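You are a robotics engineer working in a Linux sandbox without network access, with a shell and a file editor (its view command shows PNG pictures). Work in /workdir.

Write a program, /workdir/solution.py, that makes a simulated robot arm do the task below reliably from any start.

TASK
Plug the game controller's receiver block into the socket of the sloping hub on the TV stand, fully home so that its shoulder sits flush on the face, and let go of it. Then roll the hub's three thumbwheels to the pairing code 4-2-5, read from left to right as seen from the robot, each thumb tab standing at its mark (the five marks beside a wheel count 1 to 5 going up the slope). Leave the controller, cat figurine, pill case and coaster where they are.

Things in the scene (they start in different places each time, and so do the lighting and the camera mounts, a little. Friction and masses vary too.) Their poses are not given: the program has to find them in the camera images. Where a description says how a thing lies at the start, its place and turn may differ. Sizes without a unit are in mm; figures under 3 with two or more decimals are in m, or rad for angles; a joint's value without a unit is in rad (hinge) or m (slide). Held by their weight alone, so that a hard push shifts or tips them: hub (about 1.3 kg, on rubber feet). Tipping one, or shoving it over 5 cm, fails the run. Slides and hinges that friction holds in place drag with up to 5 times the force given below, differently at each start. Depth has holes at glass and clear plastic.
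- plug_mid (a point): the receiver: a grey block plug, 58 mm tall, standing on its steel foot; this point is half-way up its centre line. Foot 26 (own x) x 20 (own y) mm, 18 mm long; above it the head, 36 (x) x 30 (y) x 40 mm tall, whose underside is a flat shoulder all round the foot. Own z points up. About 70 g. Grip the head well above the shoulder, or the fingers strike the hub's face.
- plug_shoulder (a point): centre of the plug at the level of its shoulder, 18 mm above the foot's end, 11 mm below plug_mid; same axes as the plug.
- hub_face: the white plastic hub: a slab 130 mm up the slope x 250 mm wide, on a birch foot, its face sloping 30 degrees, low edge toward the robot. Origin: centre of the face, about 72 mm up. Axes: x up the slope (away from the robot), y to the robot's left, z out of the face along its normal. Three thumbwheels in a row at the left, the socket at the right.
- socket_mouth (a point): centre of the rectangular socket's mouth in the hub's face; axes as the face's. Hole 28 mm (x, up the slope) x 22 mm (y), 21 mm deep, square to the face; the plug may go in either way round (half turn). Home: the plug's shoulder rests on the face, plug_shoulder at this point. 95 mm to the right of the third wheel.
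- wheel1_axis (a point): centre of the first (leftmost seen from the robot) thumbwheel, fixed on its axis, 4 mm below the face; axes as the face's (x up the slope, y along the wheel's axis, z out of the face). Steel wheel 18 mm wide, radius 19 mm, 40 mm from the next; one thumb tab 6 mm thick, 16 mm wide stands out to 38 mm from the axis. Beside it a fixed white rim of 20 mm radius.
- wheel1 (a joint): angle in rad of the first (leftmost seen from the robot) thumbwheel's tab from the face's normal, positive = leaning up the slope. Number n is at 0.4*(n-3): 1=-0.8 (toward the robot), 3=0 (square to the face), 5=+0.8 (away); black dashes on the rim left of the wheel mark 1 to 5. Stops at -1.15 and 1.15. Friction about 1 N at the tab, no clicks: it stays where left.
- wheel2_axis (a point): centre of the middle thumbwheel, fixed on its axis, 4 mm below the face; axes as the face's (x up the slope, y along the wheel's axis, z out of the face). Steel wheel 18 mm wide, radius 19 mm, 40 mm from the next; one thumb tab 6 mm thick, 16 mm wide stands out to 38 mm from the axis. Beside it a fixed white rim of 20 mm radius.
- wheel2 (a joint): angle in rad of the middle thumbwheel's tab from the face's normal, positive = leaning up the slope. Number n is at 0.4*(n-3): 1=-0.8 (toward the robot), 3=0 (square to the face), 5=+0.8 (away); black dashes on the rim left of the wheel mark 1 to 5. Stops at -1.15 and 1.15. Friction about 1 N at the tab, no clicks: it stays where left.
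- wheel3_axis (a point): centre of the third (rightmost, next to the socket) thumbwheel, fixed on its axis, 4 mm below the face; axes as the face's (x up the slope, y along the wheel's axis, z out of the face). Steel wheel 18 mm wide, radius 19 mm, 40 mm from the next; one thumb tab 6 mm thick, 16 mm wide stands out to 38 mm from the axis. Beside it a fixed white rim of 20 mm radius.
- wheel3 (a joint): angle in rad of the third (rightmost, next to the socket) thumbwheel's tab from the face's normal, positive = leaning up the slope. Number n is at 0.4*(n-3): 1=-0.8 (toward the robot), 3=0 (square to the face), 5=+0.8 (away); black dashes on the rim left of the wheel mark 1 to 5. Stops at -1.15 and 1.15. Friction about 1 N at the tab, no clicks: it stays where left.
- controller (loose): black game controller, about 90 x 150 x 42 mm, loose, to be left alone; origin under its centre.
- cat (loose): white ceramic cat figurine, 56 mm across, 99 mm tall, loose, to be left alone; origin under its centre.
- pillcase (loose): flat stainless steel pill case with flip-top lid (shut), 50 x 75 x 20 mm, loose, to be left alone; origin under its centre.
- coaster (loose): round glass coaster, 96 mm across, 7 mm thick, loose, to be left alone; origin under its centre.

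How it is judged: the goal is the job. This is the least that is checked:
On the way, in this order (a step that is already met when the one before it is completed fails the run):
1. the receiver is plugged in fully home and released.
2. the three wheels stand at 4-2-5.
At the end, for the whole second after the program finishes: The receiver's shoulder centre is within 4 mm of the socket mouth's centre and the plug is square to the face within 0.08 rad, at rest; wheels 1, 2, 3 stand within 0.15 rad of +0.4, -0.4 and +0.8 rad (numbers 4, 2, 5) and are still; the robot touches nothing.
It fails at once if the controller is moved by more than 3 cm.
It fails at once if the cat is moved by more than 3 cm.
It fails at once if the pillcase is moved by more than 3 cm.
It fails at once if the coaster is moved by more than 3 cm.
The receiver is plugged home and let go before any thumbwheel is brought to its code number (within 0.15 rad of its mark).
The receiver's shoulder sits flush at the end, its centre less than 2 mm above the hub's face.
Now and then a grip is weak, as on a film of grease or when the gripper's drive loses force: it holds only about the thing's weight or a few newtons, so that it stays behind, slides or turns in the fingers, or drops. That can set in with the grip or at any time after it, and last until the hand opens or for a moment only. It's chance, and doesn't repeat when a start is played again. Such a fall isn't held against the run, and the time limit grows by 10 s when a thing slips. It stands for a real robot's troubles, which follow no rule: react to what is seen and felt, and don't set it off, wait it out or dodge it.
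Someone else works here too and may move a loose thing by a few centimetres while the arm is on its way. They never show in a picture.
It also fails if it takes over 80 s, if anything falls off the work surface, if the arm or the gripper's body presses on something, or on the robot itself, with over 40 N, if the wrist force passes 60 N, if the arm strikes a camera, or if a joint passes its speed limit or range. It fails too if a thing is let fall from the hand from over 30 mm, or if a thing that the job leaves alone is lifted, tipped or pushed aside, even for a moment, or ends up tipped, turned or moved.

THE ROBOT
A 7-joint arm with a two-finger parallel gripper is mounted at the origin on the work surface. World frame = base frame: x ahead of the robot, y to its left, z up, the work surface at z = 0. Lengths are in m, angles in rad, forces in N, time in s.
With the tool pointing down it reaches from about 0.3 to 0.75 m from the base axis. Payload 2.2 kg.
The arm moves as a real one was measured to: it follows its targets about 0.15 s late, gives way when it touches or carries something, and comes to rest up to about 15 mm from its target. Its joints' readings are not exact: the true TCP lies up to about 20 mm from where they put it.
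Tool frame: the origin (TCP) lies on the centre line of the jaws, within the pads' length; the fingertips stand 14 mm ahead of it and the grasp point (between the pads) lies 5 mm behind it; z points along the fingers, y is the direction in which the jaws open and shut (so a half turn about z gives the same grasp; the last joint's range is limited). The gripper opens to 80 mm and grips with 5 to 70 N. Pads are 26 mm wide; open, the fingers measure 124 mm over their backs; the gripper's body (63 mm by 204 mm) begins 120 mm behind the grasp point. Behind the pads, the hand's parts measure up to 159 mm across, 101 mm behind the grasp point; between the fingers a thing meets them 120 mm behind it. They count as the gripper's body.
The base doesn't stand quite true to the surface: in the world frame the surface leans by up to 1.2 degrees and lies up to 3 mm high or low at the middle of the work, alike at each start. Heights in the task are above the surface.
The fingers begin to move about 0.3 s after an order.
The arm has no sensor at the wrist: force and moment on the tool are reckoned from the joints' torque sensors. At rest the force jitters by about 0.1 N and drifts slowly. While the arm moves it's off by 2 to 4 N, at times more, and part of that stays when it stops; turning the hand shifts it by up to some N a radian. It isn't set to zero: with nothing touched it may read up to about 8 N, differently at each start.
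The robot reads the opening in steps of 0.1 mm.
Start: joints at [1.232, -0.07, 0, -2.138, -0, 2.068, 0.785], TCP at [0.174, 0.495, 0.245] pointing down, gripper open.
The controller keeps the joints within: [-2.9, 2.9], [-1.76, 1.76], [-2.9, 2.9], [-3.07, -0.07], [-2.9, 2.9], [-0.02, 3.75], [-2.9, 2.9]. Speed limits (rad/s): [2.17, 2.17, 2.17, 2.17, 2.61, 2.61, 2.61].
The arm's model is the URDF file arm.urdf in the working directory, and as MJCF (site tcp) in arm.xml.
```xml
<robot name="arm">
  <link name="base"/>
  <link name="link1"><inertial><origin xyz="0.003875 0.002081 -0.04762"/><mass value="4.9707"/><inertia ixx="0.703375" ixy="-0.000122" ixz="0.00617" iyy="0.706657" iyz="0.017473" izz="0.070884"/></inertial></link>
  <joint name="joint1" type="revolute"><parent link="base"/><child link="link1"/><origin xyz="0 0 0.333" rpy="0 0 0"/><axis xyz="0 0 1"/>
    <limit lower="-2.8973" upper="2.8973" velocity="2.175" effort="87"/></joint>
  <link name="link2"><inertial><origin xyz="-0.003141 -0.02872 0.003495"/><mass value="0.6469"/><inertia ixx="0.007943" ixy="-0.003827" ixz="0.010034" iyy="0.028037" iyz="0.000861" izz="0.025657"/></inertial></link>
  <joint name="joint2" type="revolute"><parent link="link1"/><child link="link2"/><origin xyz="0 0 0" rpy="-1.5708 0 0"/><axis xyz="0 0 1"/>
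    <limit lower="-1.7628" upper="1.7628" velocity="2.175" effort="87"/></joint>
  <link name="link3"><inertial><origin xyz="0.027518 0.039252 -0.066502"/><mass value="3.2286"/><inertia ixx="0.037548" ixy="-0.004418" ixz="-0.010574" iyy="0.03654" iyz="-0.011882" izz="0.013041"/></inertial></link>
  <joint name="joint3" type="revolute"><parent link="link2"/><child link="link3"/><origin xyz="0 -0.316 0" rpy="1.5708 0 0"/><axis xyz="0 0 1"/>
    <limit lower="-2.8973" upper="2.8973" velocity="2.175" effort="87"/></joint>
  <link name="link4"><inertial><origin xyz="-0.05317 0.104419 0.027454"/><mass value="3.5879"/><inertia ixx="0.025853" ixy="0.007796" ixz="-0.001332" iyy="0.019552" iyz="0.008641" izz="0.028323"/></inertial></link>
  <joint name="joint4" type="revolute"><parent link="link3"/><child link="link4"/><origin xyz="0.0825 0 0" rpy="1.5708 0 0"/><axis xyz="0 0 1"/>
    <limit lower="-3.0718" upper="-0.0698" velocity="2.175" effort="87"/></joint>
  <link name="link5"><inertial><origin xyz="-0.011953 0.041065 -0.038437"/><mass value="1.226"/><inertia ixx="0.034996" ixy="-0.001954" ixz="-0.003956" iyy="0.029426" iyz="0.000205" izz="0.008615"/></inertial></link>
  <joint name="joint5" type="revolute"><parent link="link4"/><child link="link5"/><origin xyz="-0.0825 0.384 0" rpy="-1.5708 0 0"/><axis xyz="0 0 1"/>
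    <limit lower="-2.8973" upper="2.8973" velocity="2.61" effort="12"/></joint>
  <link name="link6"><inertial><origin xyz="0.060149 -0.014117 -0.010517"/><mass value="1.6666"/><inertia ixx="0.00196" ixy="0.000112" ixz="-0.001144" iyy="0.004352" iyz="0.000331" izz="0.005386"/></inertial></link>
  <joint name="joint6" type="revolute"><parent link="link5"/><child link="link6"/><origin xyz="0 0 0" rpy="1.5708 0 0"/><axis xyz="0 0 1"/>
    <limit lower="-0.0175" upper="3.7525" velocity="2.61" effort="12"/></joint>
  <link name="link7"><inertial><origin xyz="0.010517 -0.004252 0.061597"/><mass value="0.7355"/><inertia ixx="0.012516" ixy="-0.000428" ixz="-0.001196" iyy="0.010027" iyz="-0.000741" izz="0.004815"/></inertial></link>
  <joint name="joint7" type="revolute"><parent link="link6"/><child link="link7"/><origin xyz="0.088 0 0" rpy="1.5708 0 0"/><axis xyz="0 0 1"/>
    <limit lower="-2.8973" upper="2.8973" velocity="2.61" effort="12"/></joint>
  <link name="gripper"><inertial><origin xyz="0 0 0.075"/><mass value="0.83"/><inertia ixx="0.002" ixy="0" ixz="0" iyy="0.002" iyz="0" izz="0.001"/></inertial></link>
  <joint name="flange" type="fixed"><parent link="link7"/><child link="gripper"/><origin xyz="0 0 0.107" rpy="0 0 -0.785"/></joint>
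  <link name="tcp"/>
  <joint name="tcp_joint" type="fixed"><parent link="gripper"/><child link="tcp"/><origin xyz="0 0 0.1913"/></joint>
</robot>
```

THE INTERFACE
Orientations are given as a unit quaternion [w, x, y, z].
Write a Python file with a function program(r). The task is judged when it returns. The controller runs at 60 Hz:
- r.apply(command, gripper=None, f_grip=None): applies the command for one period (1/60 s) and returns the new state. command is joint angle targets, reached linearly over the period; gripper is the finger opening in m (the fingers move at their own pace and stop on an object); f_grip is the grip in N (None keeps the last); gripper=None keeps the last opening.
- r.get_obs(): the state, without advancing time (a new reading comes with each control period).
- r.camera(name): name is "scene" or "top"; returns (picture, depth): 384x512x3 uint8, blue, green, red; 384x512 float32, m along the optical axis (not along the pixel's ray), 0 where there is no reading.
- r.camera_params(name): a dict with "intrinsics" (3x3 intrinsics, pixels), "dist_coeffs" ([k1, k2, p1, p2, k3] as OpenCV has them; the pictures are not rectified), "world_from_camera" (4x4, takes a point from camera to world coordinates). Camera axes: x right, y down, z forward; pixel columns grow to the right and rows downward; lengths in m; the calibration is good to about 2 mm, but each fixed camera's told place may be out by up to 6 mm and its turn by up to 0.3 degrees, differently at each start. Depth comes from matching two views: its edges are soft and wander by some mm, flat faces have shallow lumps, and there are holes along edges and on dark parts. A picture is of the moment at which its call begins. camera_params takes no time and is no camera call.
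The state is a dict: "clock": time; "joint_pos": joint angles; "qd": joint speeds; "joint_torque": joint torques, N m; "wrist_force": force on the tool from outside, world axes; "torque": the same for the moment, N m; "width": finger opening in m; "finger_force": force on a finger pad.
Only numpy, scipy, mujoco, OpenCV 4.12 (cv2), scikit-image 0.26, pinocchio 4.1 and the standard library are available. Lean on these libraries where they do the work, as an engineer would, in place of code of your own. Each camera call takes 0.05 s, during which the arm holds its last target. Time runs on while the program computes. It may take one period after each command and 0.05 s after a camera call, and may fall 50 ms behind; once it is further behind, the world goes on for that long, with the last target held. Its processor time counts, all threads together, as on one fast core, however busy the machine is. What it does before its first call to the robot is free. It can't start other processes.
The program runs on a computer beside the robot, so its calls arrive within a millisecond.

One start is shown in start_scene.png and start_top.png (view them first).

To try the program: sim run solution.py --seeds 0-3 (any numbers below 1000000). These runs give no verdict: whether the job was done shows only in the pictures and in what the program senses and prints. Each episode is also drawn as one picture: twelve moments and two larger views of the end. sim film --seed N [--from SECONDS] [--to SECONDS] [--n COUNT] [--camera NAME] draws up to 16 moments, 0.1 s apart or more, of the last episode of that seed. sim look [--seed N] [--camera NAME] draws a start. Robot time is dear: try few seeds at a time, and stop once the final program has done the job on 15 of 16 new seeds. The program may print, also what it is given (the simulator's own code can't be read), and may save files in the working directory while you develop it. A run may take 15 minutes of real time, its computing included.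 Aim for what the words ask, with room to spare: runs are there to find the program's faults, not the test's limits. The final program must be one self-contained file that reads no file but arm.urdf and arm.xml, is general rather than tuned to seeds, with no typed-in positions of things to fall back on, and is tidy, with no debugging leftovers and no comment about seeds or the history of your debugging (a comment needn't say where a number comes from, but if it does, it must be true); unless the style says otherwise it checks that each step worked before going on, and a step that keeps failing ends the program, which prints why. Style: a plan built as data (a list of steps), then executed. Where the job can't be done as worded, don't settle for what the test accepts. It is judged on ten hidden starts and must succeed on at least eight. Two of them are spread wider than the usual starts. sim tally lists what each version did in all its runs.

View /workdir/start_scene.png

View /workdir/start_top.png

```bash
cd /workdir; ls -la; cat arm.xml; sim --help; nproc; which python python3
```

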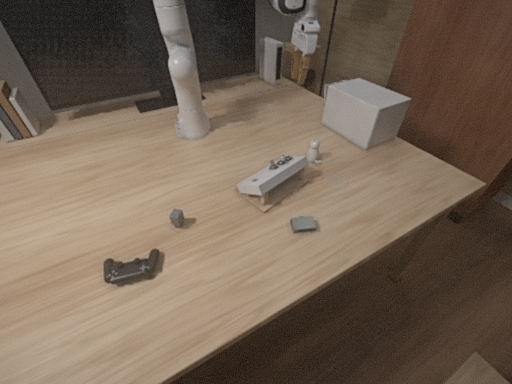

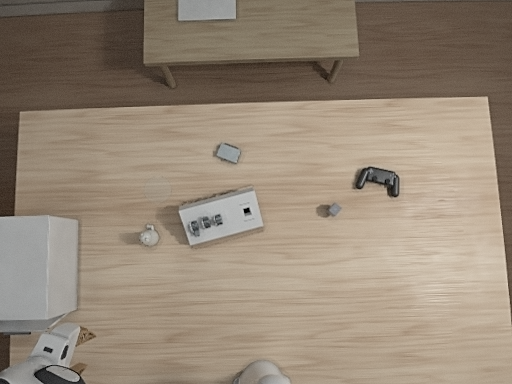

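```text
total 532
drwxr-xr-x  3 agent agent   4096 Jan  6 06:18 .
drwxr-xr-x 23 root  root    4096 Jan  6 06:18 ..
-rw-r--r--  1 agent agent   3568 Jan  1  1970 arm.urdf
-rw-r--r--  1 agent agent   2540 Jan  1  1970 arm.xml
drwxr-xr-x  2 agent agent   4096 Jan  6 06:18 pics
-rw-r--r--  1 agent agent 276521 Jan  1  1970 start_scene.png
-rw-r--r--  1 agent agent 245441 Jan  1  1970 start_top.png
<mujoco model="arm">
  <compiler angle="radian" eulerseq="XYZ"/>
  <worldbody>
    <body name="link1" pos="0 0 0.333" euler="0 0 0">
      <joint name="joint1" axis="0 0 1" range="-2.8973 2.8973" armature="0.135"/>
      <inertial pos="0.003875 0.002081 -0.04762" mass="4.9707" fullinertia="0.703375 0.706657 0.070884 -0.000122 0.00617 0.017473"/>
      <body name="link2" pos="0 0 0" euler="-1.5708 0 0">
        <joint name="joint2" axis="0 0 1" range="-1.7628 1.7628" armature="0.271"/>
        <inertial pos="-0.003141 -0.02872 0.003495" mass="0.6469" fullinertia="0.007943 0.028037 0.025657 -0.003827 0.010034 0.000861"/>
        <body name="link3" pos="0 -0.316 0" euler="1.5708 0 0">
          <joint name="joint3" axis="0 0 1" range="-2.8973 2.8973" armature="0.0984"/>
          <inertial pos="0.027518 0.039252 -0.066502" mass="3.2286" fullinertia="0.037548 0.03654 0.013041 -0.004418 -0.010574 -0.011882"/>
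          <body name="link4" pos="0.0825 0 0" euler="1.5708 0 0">
            <joint name="joint4" axis="0 0 1" range="-3.0718 -0.0698" armature="0.0771"/>
            <inertial pos="-0.05317 0.104419 0.027454" mass="3.5879" fullinertia="0.025853 0.019552 0.028323 0.007796 -0.001332 0.008641"/>
            <body name="link5" pos="-0.0825 0.384 0" euler="-1.5708 0 0">
              <joint name="joint5" axis="0 0 1" range="-2.8973 2.8973" armature="0.0378"/>
              <inertial pos="-0.011953 0.041065 -0.038437" mass="1.226" fullinertia="0.034996 0.029426 0.008615 -0.001954 -0.003956 0.000205"/>
              <body name="link6" pos="0 0 0" euler="1.5708 0 0">
                <joint name="joint6" axis="0 0 1" range="-0.0175 3.7525" armature="0.0402"/>
                <inertial pos="0.060149 -0.014117 -0.010517" mass="1.6666" fullinertia="0.00196 0.004352 0.005386 0.000112 -0.001144 0.000331"/>
                <body name="link7" pos="0.088 0 0" euler="1.5708 0 0">
                  <joint name="joint7" axis="0 0 1" range="-2.8973 2.8973" armature="0.0228"/>
                  <inertial pos="0.010517 -0.004252 0.061597" mass="0.7355" fullinertia="0.012516 0.010027 0.004815 -0.000428 -0.001196 -0.000741"/>
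                  <body name="gripper" pos="0 0 0.107" euler="0 0 -0.785">
                    <inertial pos="0 0 0.075" mass="0.83" diaginertia="0.002 0.002 0.001"/>
                    <site name="tcp" pos="0 0 0.1913"/>
                  </body>
                </body>
              </body>
            </body>
          </body>
        </body>
      </body>
    </body>
  </worldbody>
</mujoco>usage: sim [-h] {run,look,film,tally} ...

positional arguments:
  {run,look,film,tally}

options:
  -h, --help            show this help message and exit
4
/bin/python
/bin/python3
```

```bash
cd /workdir; for c in run look film tally; do sim $c --help; done; python -c "import cv2,mujoco,pinocchio,scipy,matplotlib; print('ok')"
mkdir -p dev; cat > dev/grab.py <<'E'
import numpy as np, pickle, time, os
def program(r):
    o=r.get_obs(); print(o)
    d={'obs':o}
    for n in ('scene','top'):
        d[n]=[r.camera(n) for _ in range(5)]
        d[n+'_p']=r.camera_params(n); print(d[n+'_p'])
    k=len([f for f in os.listdir('/workdir/dev') if f.startswith('g_')])
    pickle.dump(d,open('/workdir/dev/g_%d.pkl'%k,'wb'))
E
sim run dev/grab.py --seeds 0; ls dev pics
```

```text
usage: sim run [-h] [--seeds SEEDS] [--film] program

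positional arguments:
  program

options:
  -h, --help     show this help message and exit
  --seeds SEEDS
  --film
usage: sim look [-h] [--seed SEED] [--camera CAMERA]

options:
  -h, --help       show this help message and exit
  --seed SEED
  --camera CAMERA
usage: sim film [-h] [--seed SEED] [--from START] [--to STOP] [--n N]
                [--camera CAMERA]

options:
  -h, --help       show this help message and exit
  --seed SEED
  --from START
  --to STOP
  --n N
  --camera CAMERA
usage: sim tally [-h] [program]

positional arguments:
  program

options:
  -h, --help  show this help message and exit
seed 0: ran (1.8 s)
  peaks (forces smoothed over 0.04 s; joint_speed as a share of its limit): {'wrist_N': 0.04, 'joint_speed': 0.0}
  printed:
    {'clock': 0.0, 'joint_pos': array([ 1.23197048e+00, -6.76107659e-02,  9.06419706e-05, -2.13775632e+00,
           -4.57585137e-06,  2.06793595e+00,  7.85056170e-01]), 'qd': array([-0.00174347, -0.00097681, -0.00160737,  0.00041656,  0.00072761,
            0.00284032,  0.00019027]), 'joint_torque': array([  0.44402218, -29.31027981,   0.46739624,  23.06626389,
             0.83440741,   2.13095346,  -0.14924046]), 'wrist_force': array([ 1.74730569,  1.10469183, -1.70659798]), 'torque': array([ 0.14884965, -0.3736751 , -0.0896507 ]), 'finger_force': 0.0, 'width': 0.08055}
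    {'intrinsics': array([[254.79260575,   0.        , 254.90888317],
           [  0.        , 254.79260575, 190.86074382],
           [  0.        ,   0.        ,   1.        ]]), 'dist_coeffs': array([3.59889509e-05, 0.00000000e+00, 0.00000000e+00, 0.00000000e+00,
           0.00000000e+00]), 'world_from_camera': array([[ 0.52065046,  0.59297768, -0.61424798,  1.13920798],
           [ 0.85376897, -0.36052836,  0.37562994, -0.31549799],
           [ 0.00128636, -0.71999776, -0.69397519,  0.67168316],
           [ 0.        ,  0.        ,  0.        ,  1.        ]])}
    {'intrinsics': array([[402.02037343,   0.        , 250.20096788],
           [  0.        , 402.02037343, 193.94045838],
           [  0.        ,   0.        ,   1.        ]]), 'dist_coeffs': array([-0.04479314,  0.        ,  0.        ,  0.        ,  0.        ]), 'world_from_camera': array([[-7.32943268e-03, -9.92836016e-01,  1.19259901e-01,
             4.60238269e-01],
           [-9.99972672e-01,  7.39244335e-03,  8.59603935e-05,
            -1.99254093e-03],
           [-9.66966636e-04, -1.19256012e-01, -9.92863066e-01,
             1.36557554e+00],
           [ 0.00000000e+00,  0.00000000e+00,  0.00000000e+00,
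             1.00000000e+00]])}
1 run
dev:
g_0.pkl
grab.py

pics:
Traceback (most recent call last):
  File "<string>", line 1, in <module>
    import cv2,mujoco,pinocchio,scipy,matplotlib; print('ok')
    ^^^^^^^^^^^^^^^^^^^^^^^^^^^^^^^^^^^^^^^^^^^^
ModuleNotFoundError: No module named 'matplotlib'
```

```bash
cd /workdir; sed -i 's/print(o)/pass/; s/; print(d\[n+._p.\])//' dev/grab.py; sim run dev/grab.py --seeds 1-5; cat > dev/v.py <<'E'
import pickle,cv2,numpy as np,sys
d=pickle.load(open('dev/g_0.pkl','rb'))
rows=[]
for n,(x,y) in (('top',(165,160)),('scene',(155,130))):
    im=np.mean([a for a,b in d[n]],0).astype(np.uint8); D=np.array([b for a,b in d[n]])
    print(n,'temporal sd',np.median(D.std(0)[D.min(0)>0]), np.array([a for a,b in d[n]]).std(0).mean())
    P=d[n+'_p'];K=P['intrinsics'];T=P['world_from_camera']
    u,v=np.meshgrid(np.arange(512),np.arange(384))
    xy=cv2.undistortPoints(np.stack([u,v],-1).reshape(-1,1,2).astype(float),K,P['dist_coeffs']).reshape(384,512,2)
    W=(np.dstack([xy,np.ones((384,512))])*D[0][...,None])@T[:3,:3].T+T[:3,3]
    h=cv2.applyColorMap(np.clip((W[...,2]+.02)/.15*255,0,255).astype(np.uint8),cv2.COLORMAP_TURBO);h[D[0]==0]=0
    f=lambda a:cv2.resize(a[y:y+110,x:x+190],None,fx=5,fy=5,interpolation=cv2.INTER_NEAREST)
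    rows.append(np.hstack([f(im),f(h)]))
cv2.imwrite('dev/a.png',np.vstack(rows))
E
python dev/v.py
```

View /workdir/dev/a.png

```text
seed 1: ran (1.8 s)
  peaks (forces smoothed over 0.04 s; joint_speed as a share of its limit): {'wrist_N': 0.04, 'joint_speed': 0.0}
seed 2: ran (1.8 s)
  peaks (forces smoothed over 0.04 s; joint_speed as a share of its limit): {'wrist_N': 0.04, 'joint_speed': 0.0}
seed 3: ran (1.8 s)
  peaks (forces smoothed over 0.04 s; joint_speed as a share of its limit): {'wrist_N': 0.04, 'joint_speed': 0.0}
seed 4: ran (1.8 s)
  peaks (forces smoothed over 0.04 s; joint_speed as a share of its limit): {'wrist_N': 0.04, 'joint_speed': 0.0}
seed 5: ran (1.8 s)
  peaks (forces smoothed over 0.04 s; joint_speed as a share of its limit): {'wrist_N': 0.04, 'joint_speed': 0.0}
5 run
top temporal sd 0.002899733 1.6343132475858506
scene temporal sd 0.0020022234 2.6097520938422574
```

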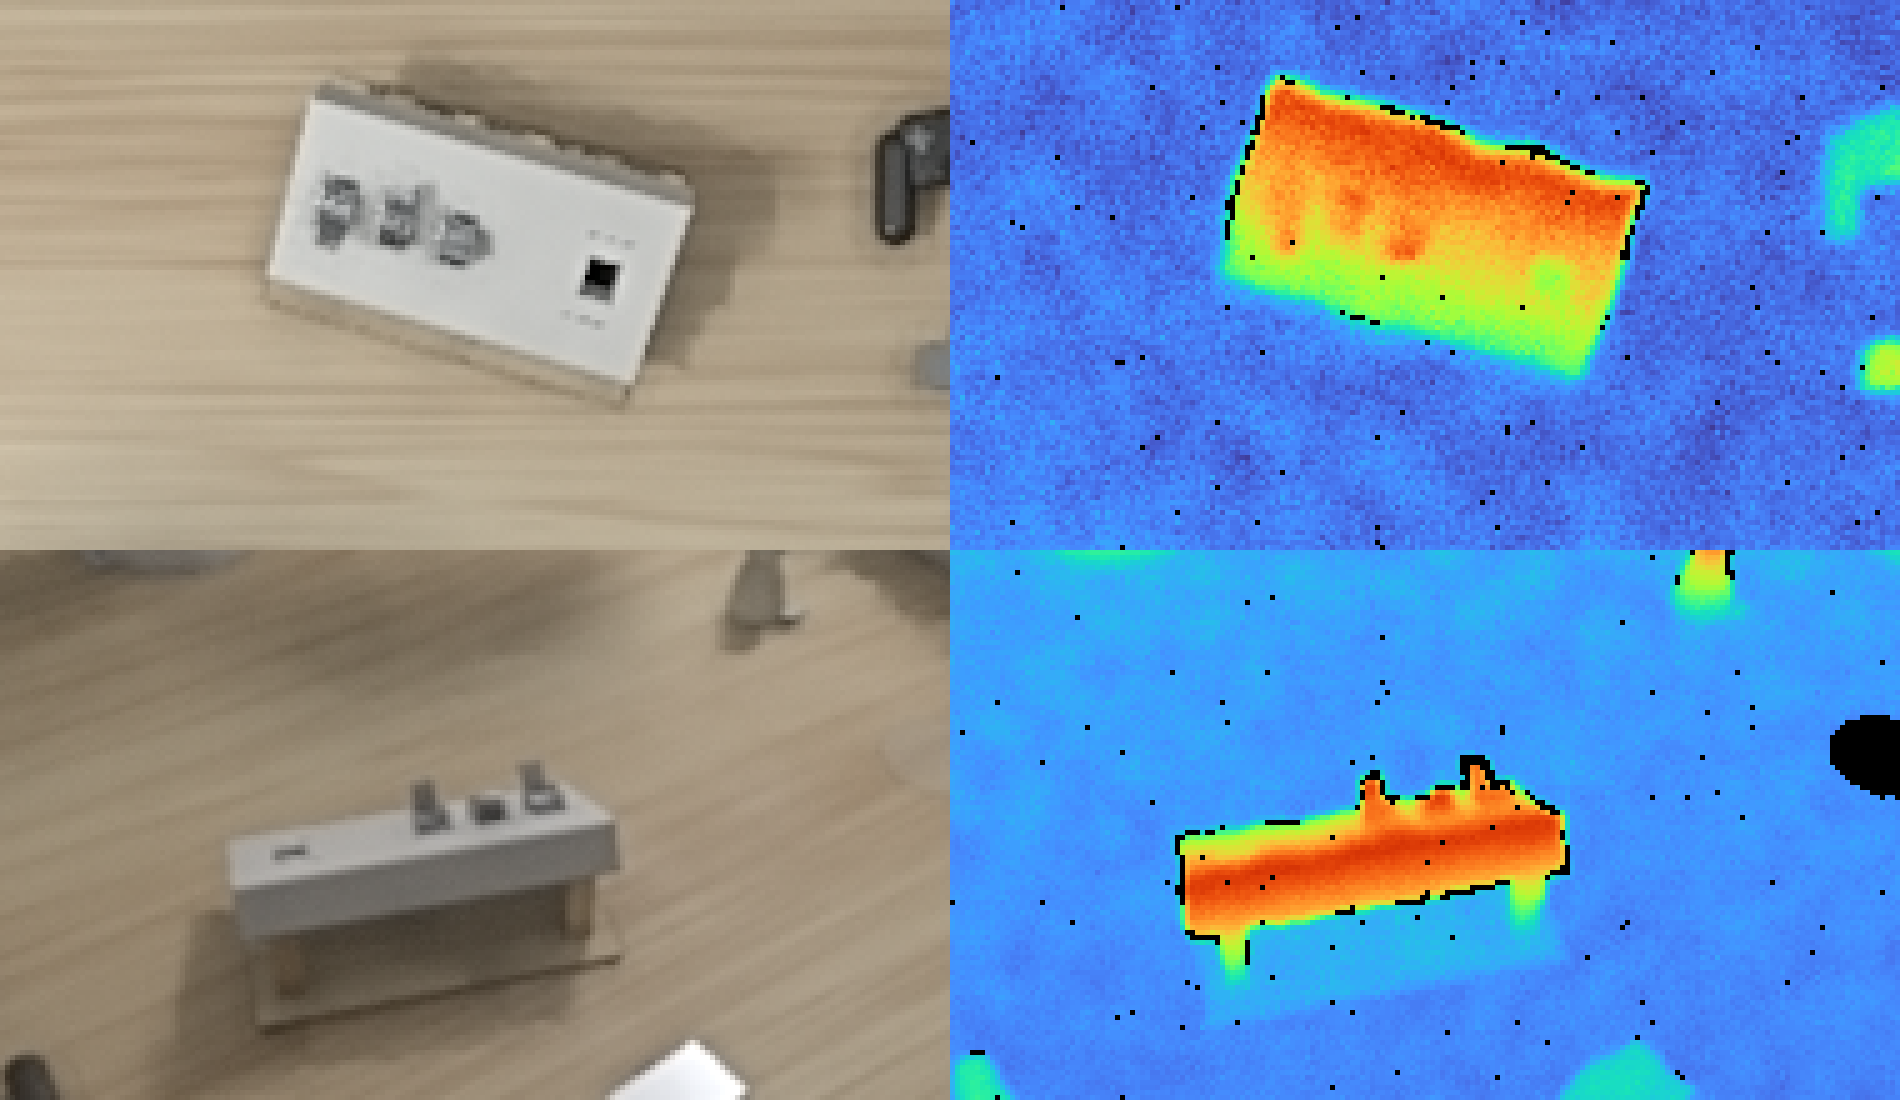

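```bash
cd /workdir; cat > dev/v2.py <<'E'
import pickle,cv2,numpy as np,sys
for n,(x,y) in (('top',(110,110)),('scene',(80,100))):
  t=[]
  for k in range(6):
    d=pickle.load(open('dev/g_%d.pkl'%k,'rb'))
    im=np.mean([a for a,b in d[n]],0).astype(np.uint8)
    print(n,d[n+'_p']['world_from_camera'][:3,3],d[n+'_p']['intrinsics'][0,0],d[n+'_p']['dist_coeffs'][0],d['obs']['joint_pos'].round(3))
    t.append(cv2.resize(im[y:y+190,x:x+310],None,fx=3,fy=3,interpolation=cv2.INTER_CUBIC))
  cv2.imwrite('dev/%s.png'%n,np.vstack([np.hstack(t[i:i+2]) for i in (0,2,4)]))
E
python dev/v2.py
```

View /workdir/dev/top.png

View /workdir/dev/scene.png

```text
top [ 0.46023827 -0.00199254  1.36557554] 402.0203734264629 -0.0447931381409757 [ 1.232 -0.068  0.    -2.138 -0.     2.068  0.785]
top [0.44290218 0.00852791 1.38680095] 402.0203734264629 -0.0447931381409757 [ 1.232 -0.068  0.    -2.138  0.     2.068  0.785]
top [0.45437405 0.0254702  1.39206008] 402.0203734264629 -0.0447931381409757 [ 1.232 -0.068  0.    -2.138 -0.     2.068  0.785]
top [0.46741049 0.00866988 1.39282427] 402.0203734264629 -0.0447931381409757 [ 1.232 -0.068  0.    -2.138  0.     2.068  0.785]
top [ 0.44398532 -0.00458329  1.39014892] 402.0203734264629 -0.0447931381409757 [ 1.232 -0.068  0.    -2.138  0.     2.068  0.785]
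top [0.45278342 0.0203931  1.37781217] 402.0203734264629 -0.0447931381409757 [ 1.232 -0.068  0.    -2.138  0.     2.068  0.785]
scene [ 1.13920798 -0.31549799  0.67168316] 254.7926057511187 3.598895088762716e-05 [ 1.232 -0.068  0.    -2.138 -0.     2.068  0.785]
scene [ 1.14169266 -0.33681711  0.63323473] 254.7926057511187 3.598895088762716e-05 [ 1.232 -0.068  0.    -2.138  0.     2.068  0.785]
scene [ 1.15840136 -0.30930583  0.6573129 ] 254.7926057511187 3.598895088762716e-05 [ 1.232 -0.068  0.    -2.138 -0.     2.068  0.785]
scene [ 1.15763531 -0.32474967  0.65855594] 254.7926057511187 3.598895088762716e-05 [ 1.232 -0.068  0.    -2.138  0.     2.068  0.785]
scene [ 1.15520408 -0.299666    0.65827763] 254.7926057511187 3.598895088762716e-05 [ 1.232 -0.068  0.    -2.138  0.     2.068  0.785]
scene [ 1.14542577 -0.32766793  0.65747638] 254.7926057511187 3.598895088762716e-05 [ 1.232 -0.068  0.    -2.138  0.     2.068  0.785]
```

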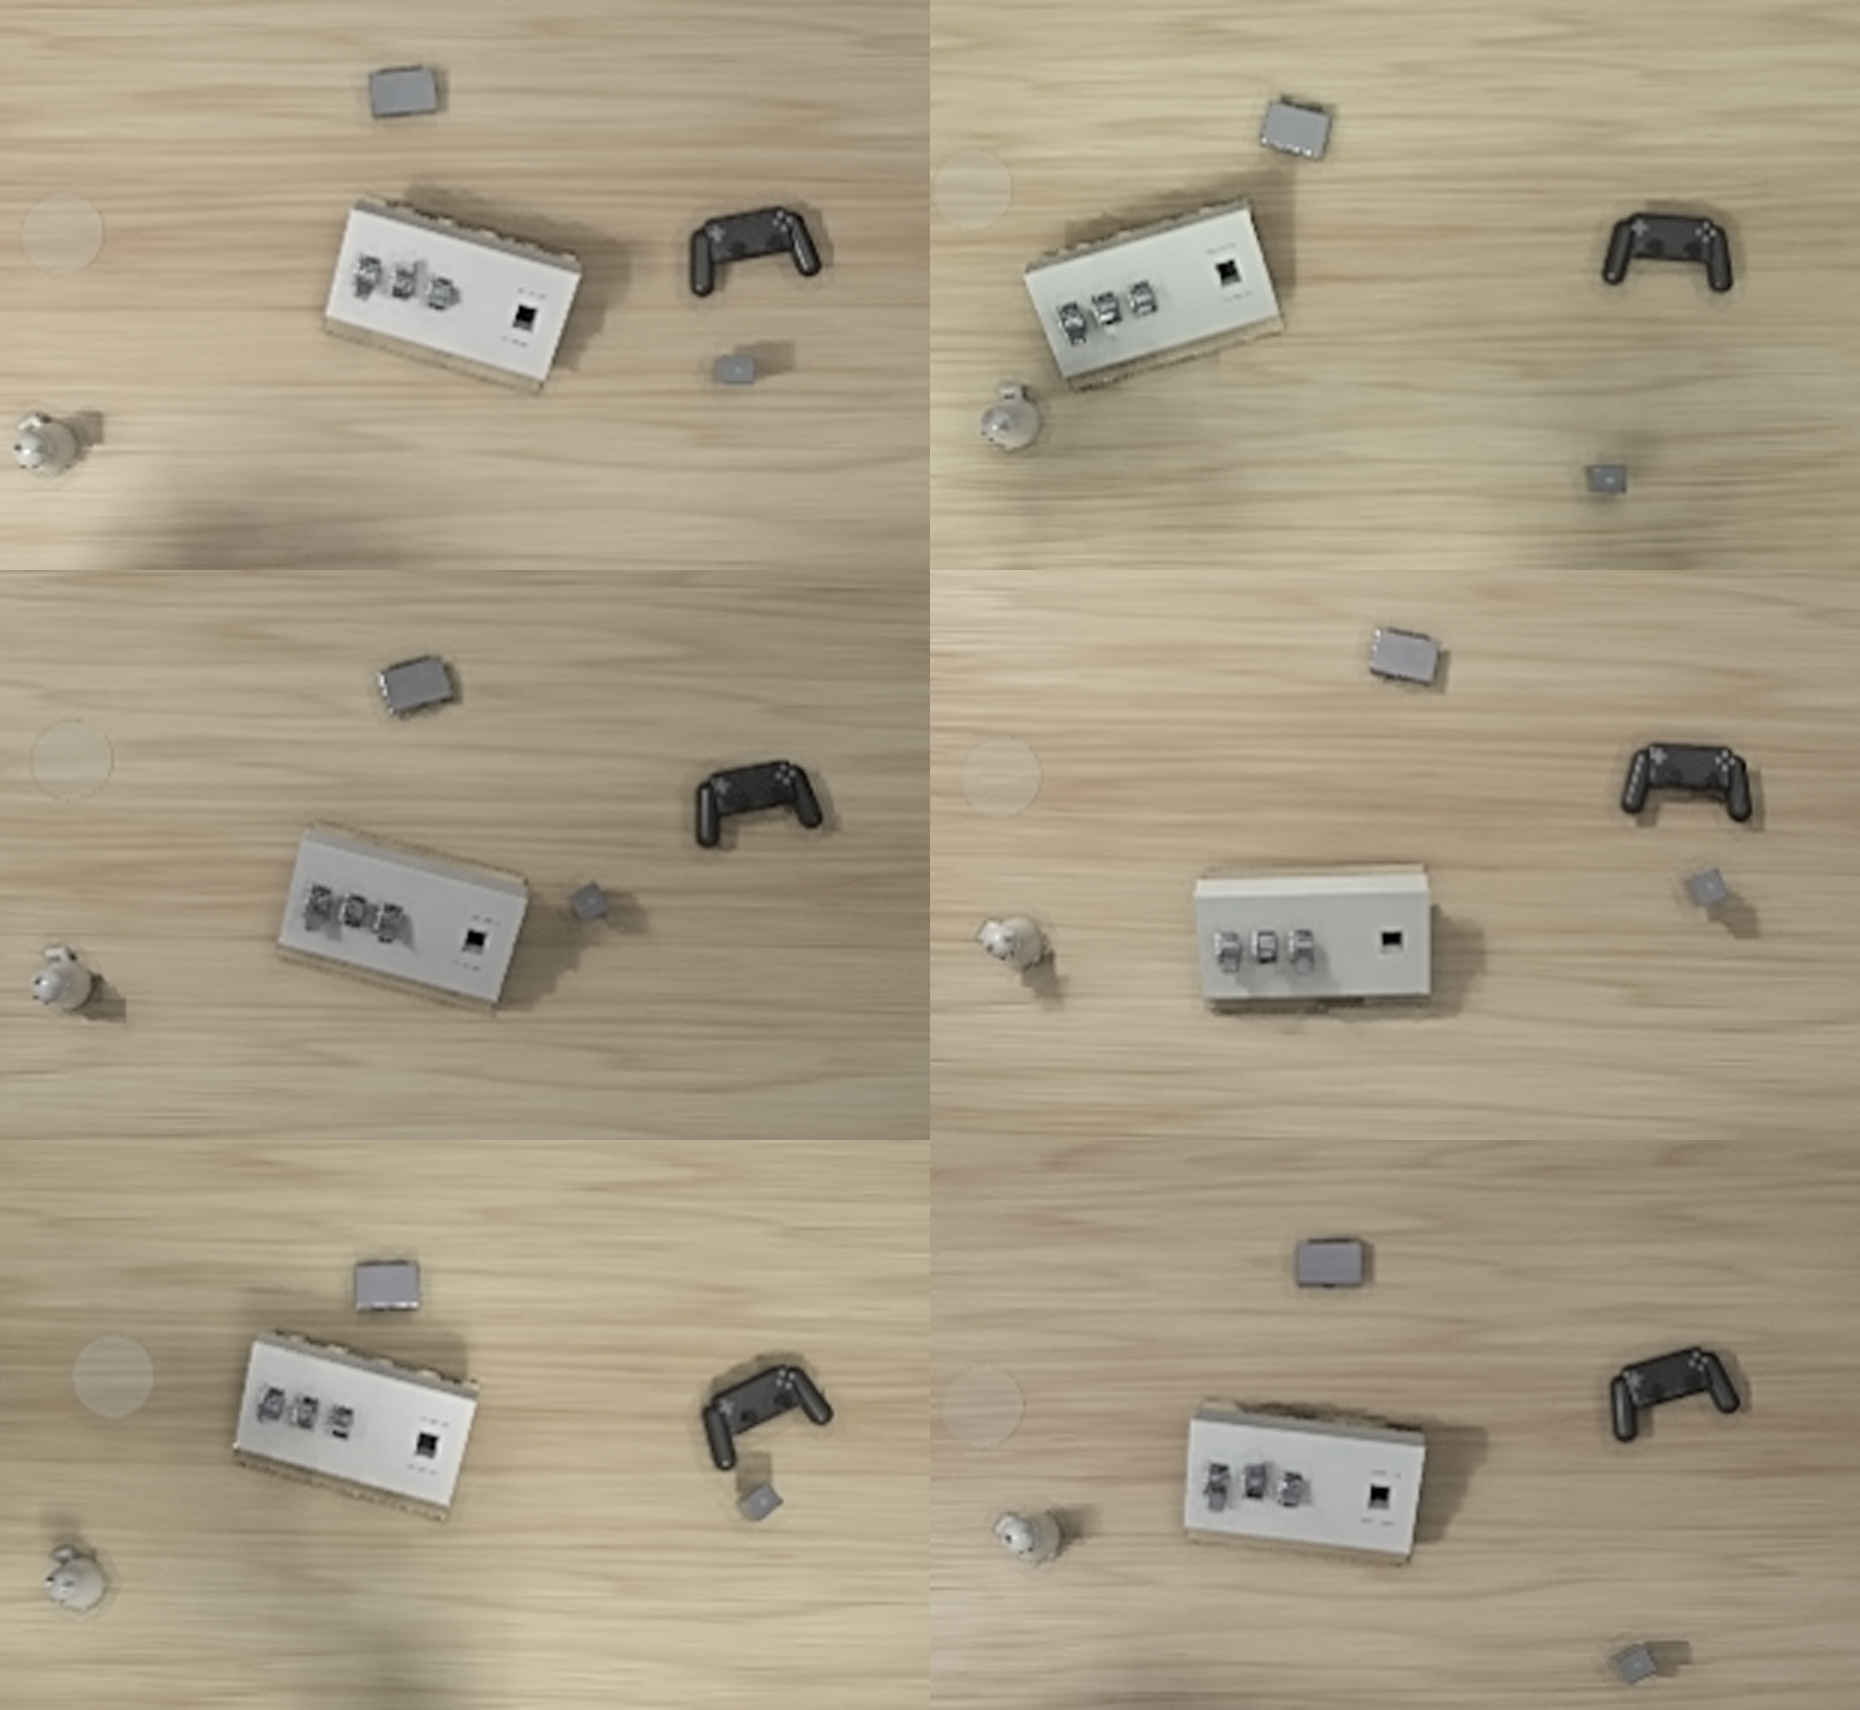

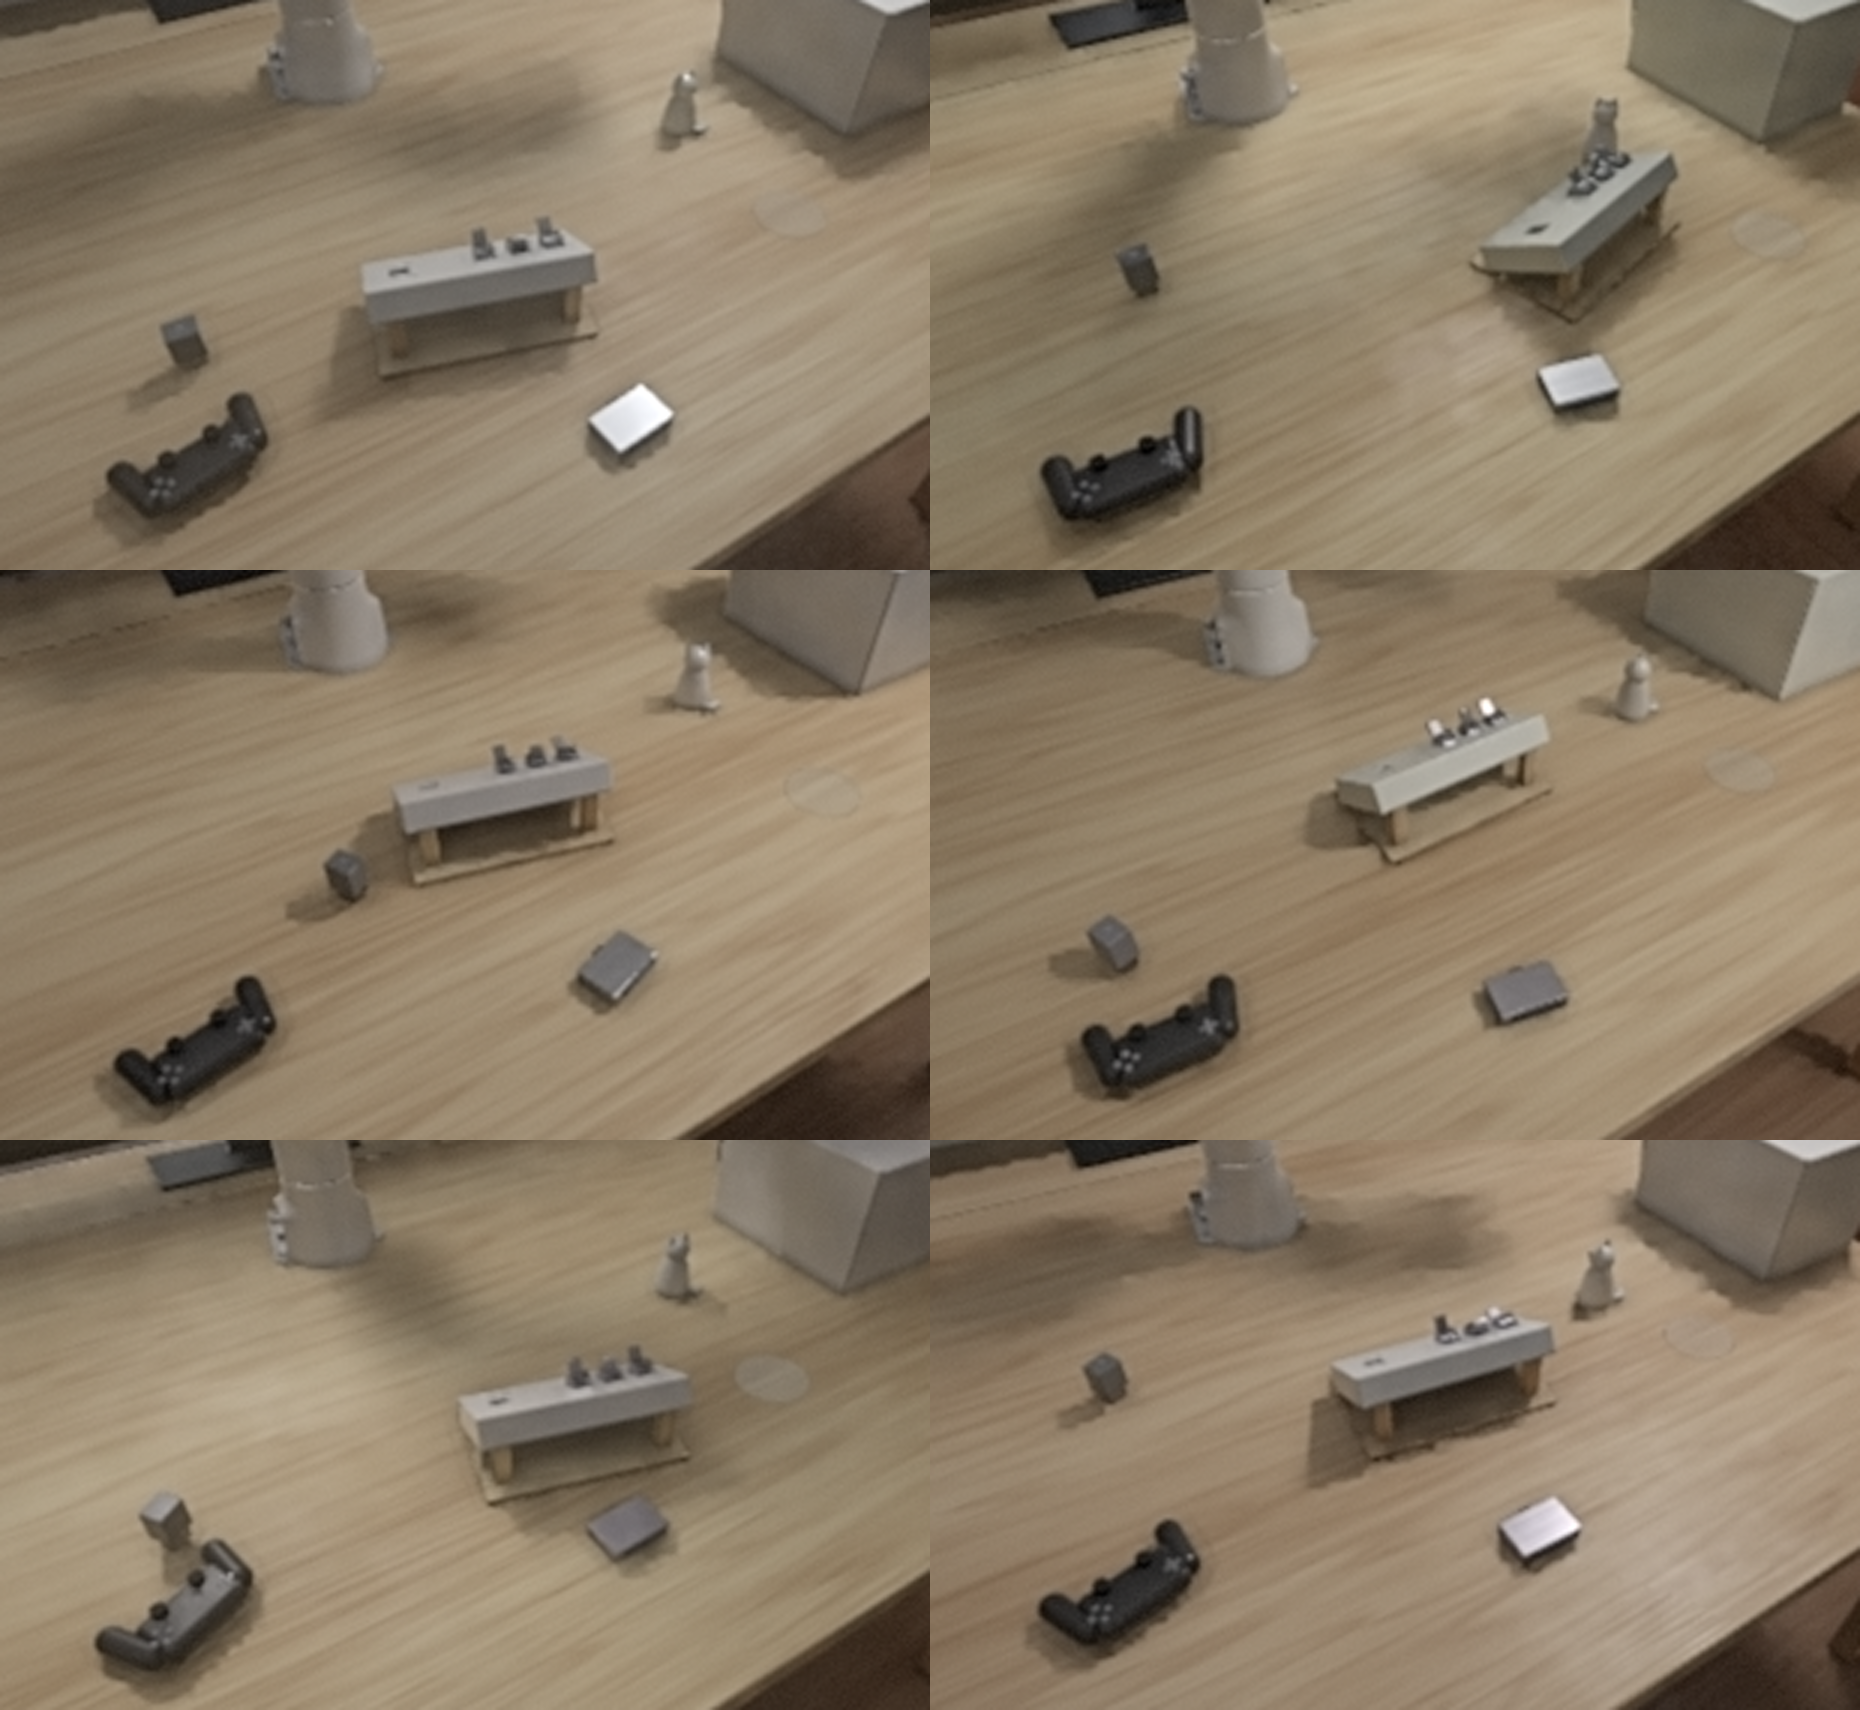

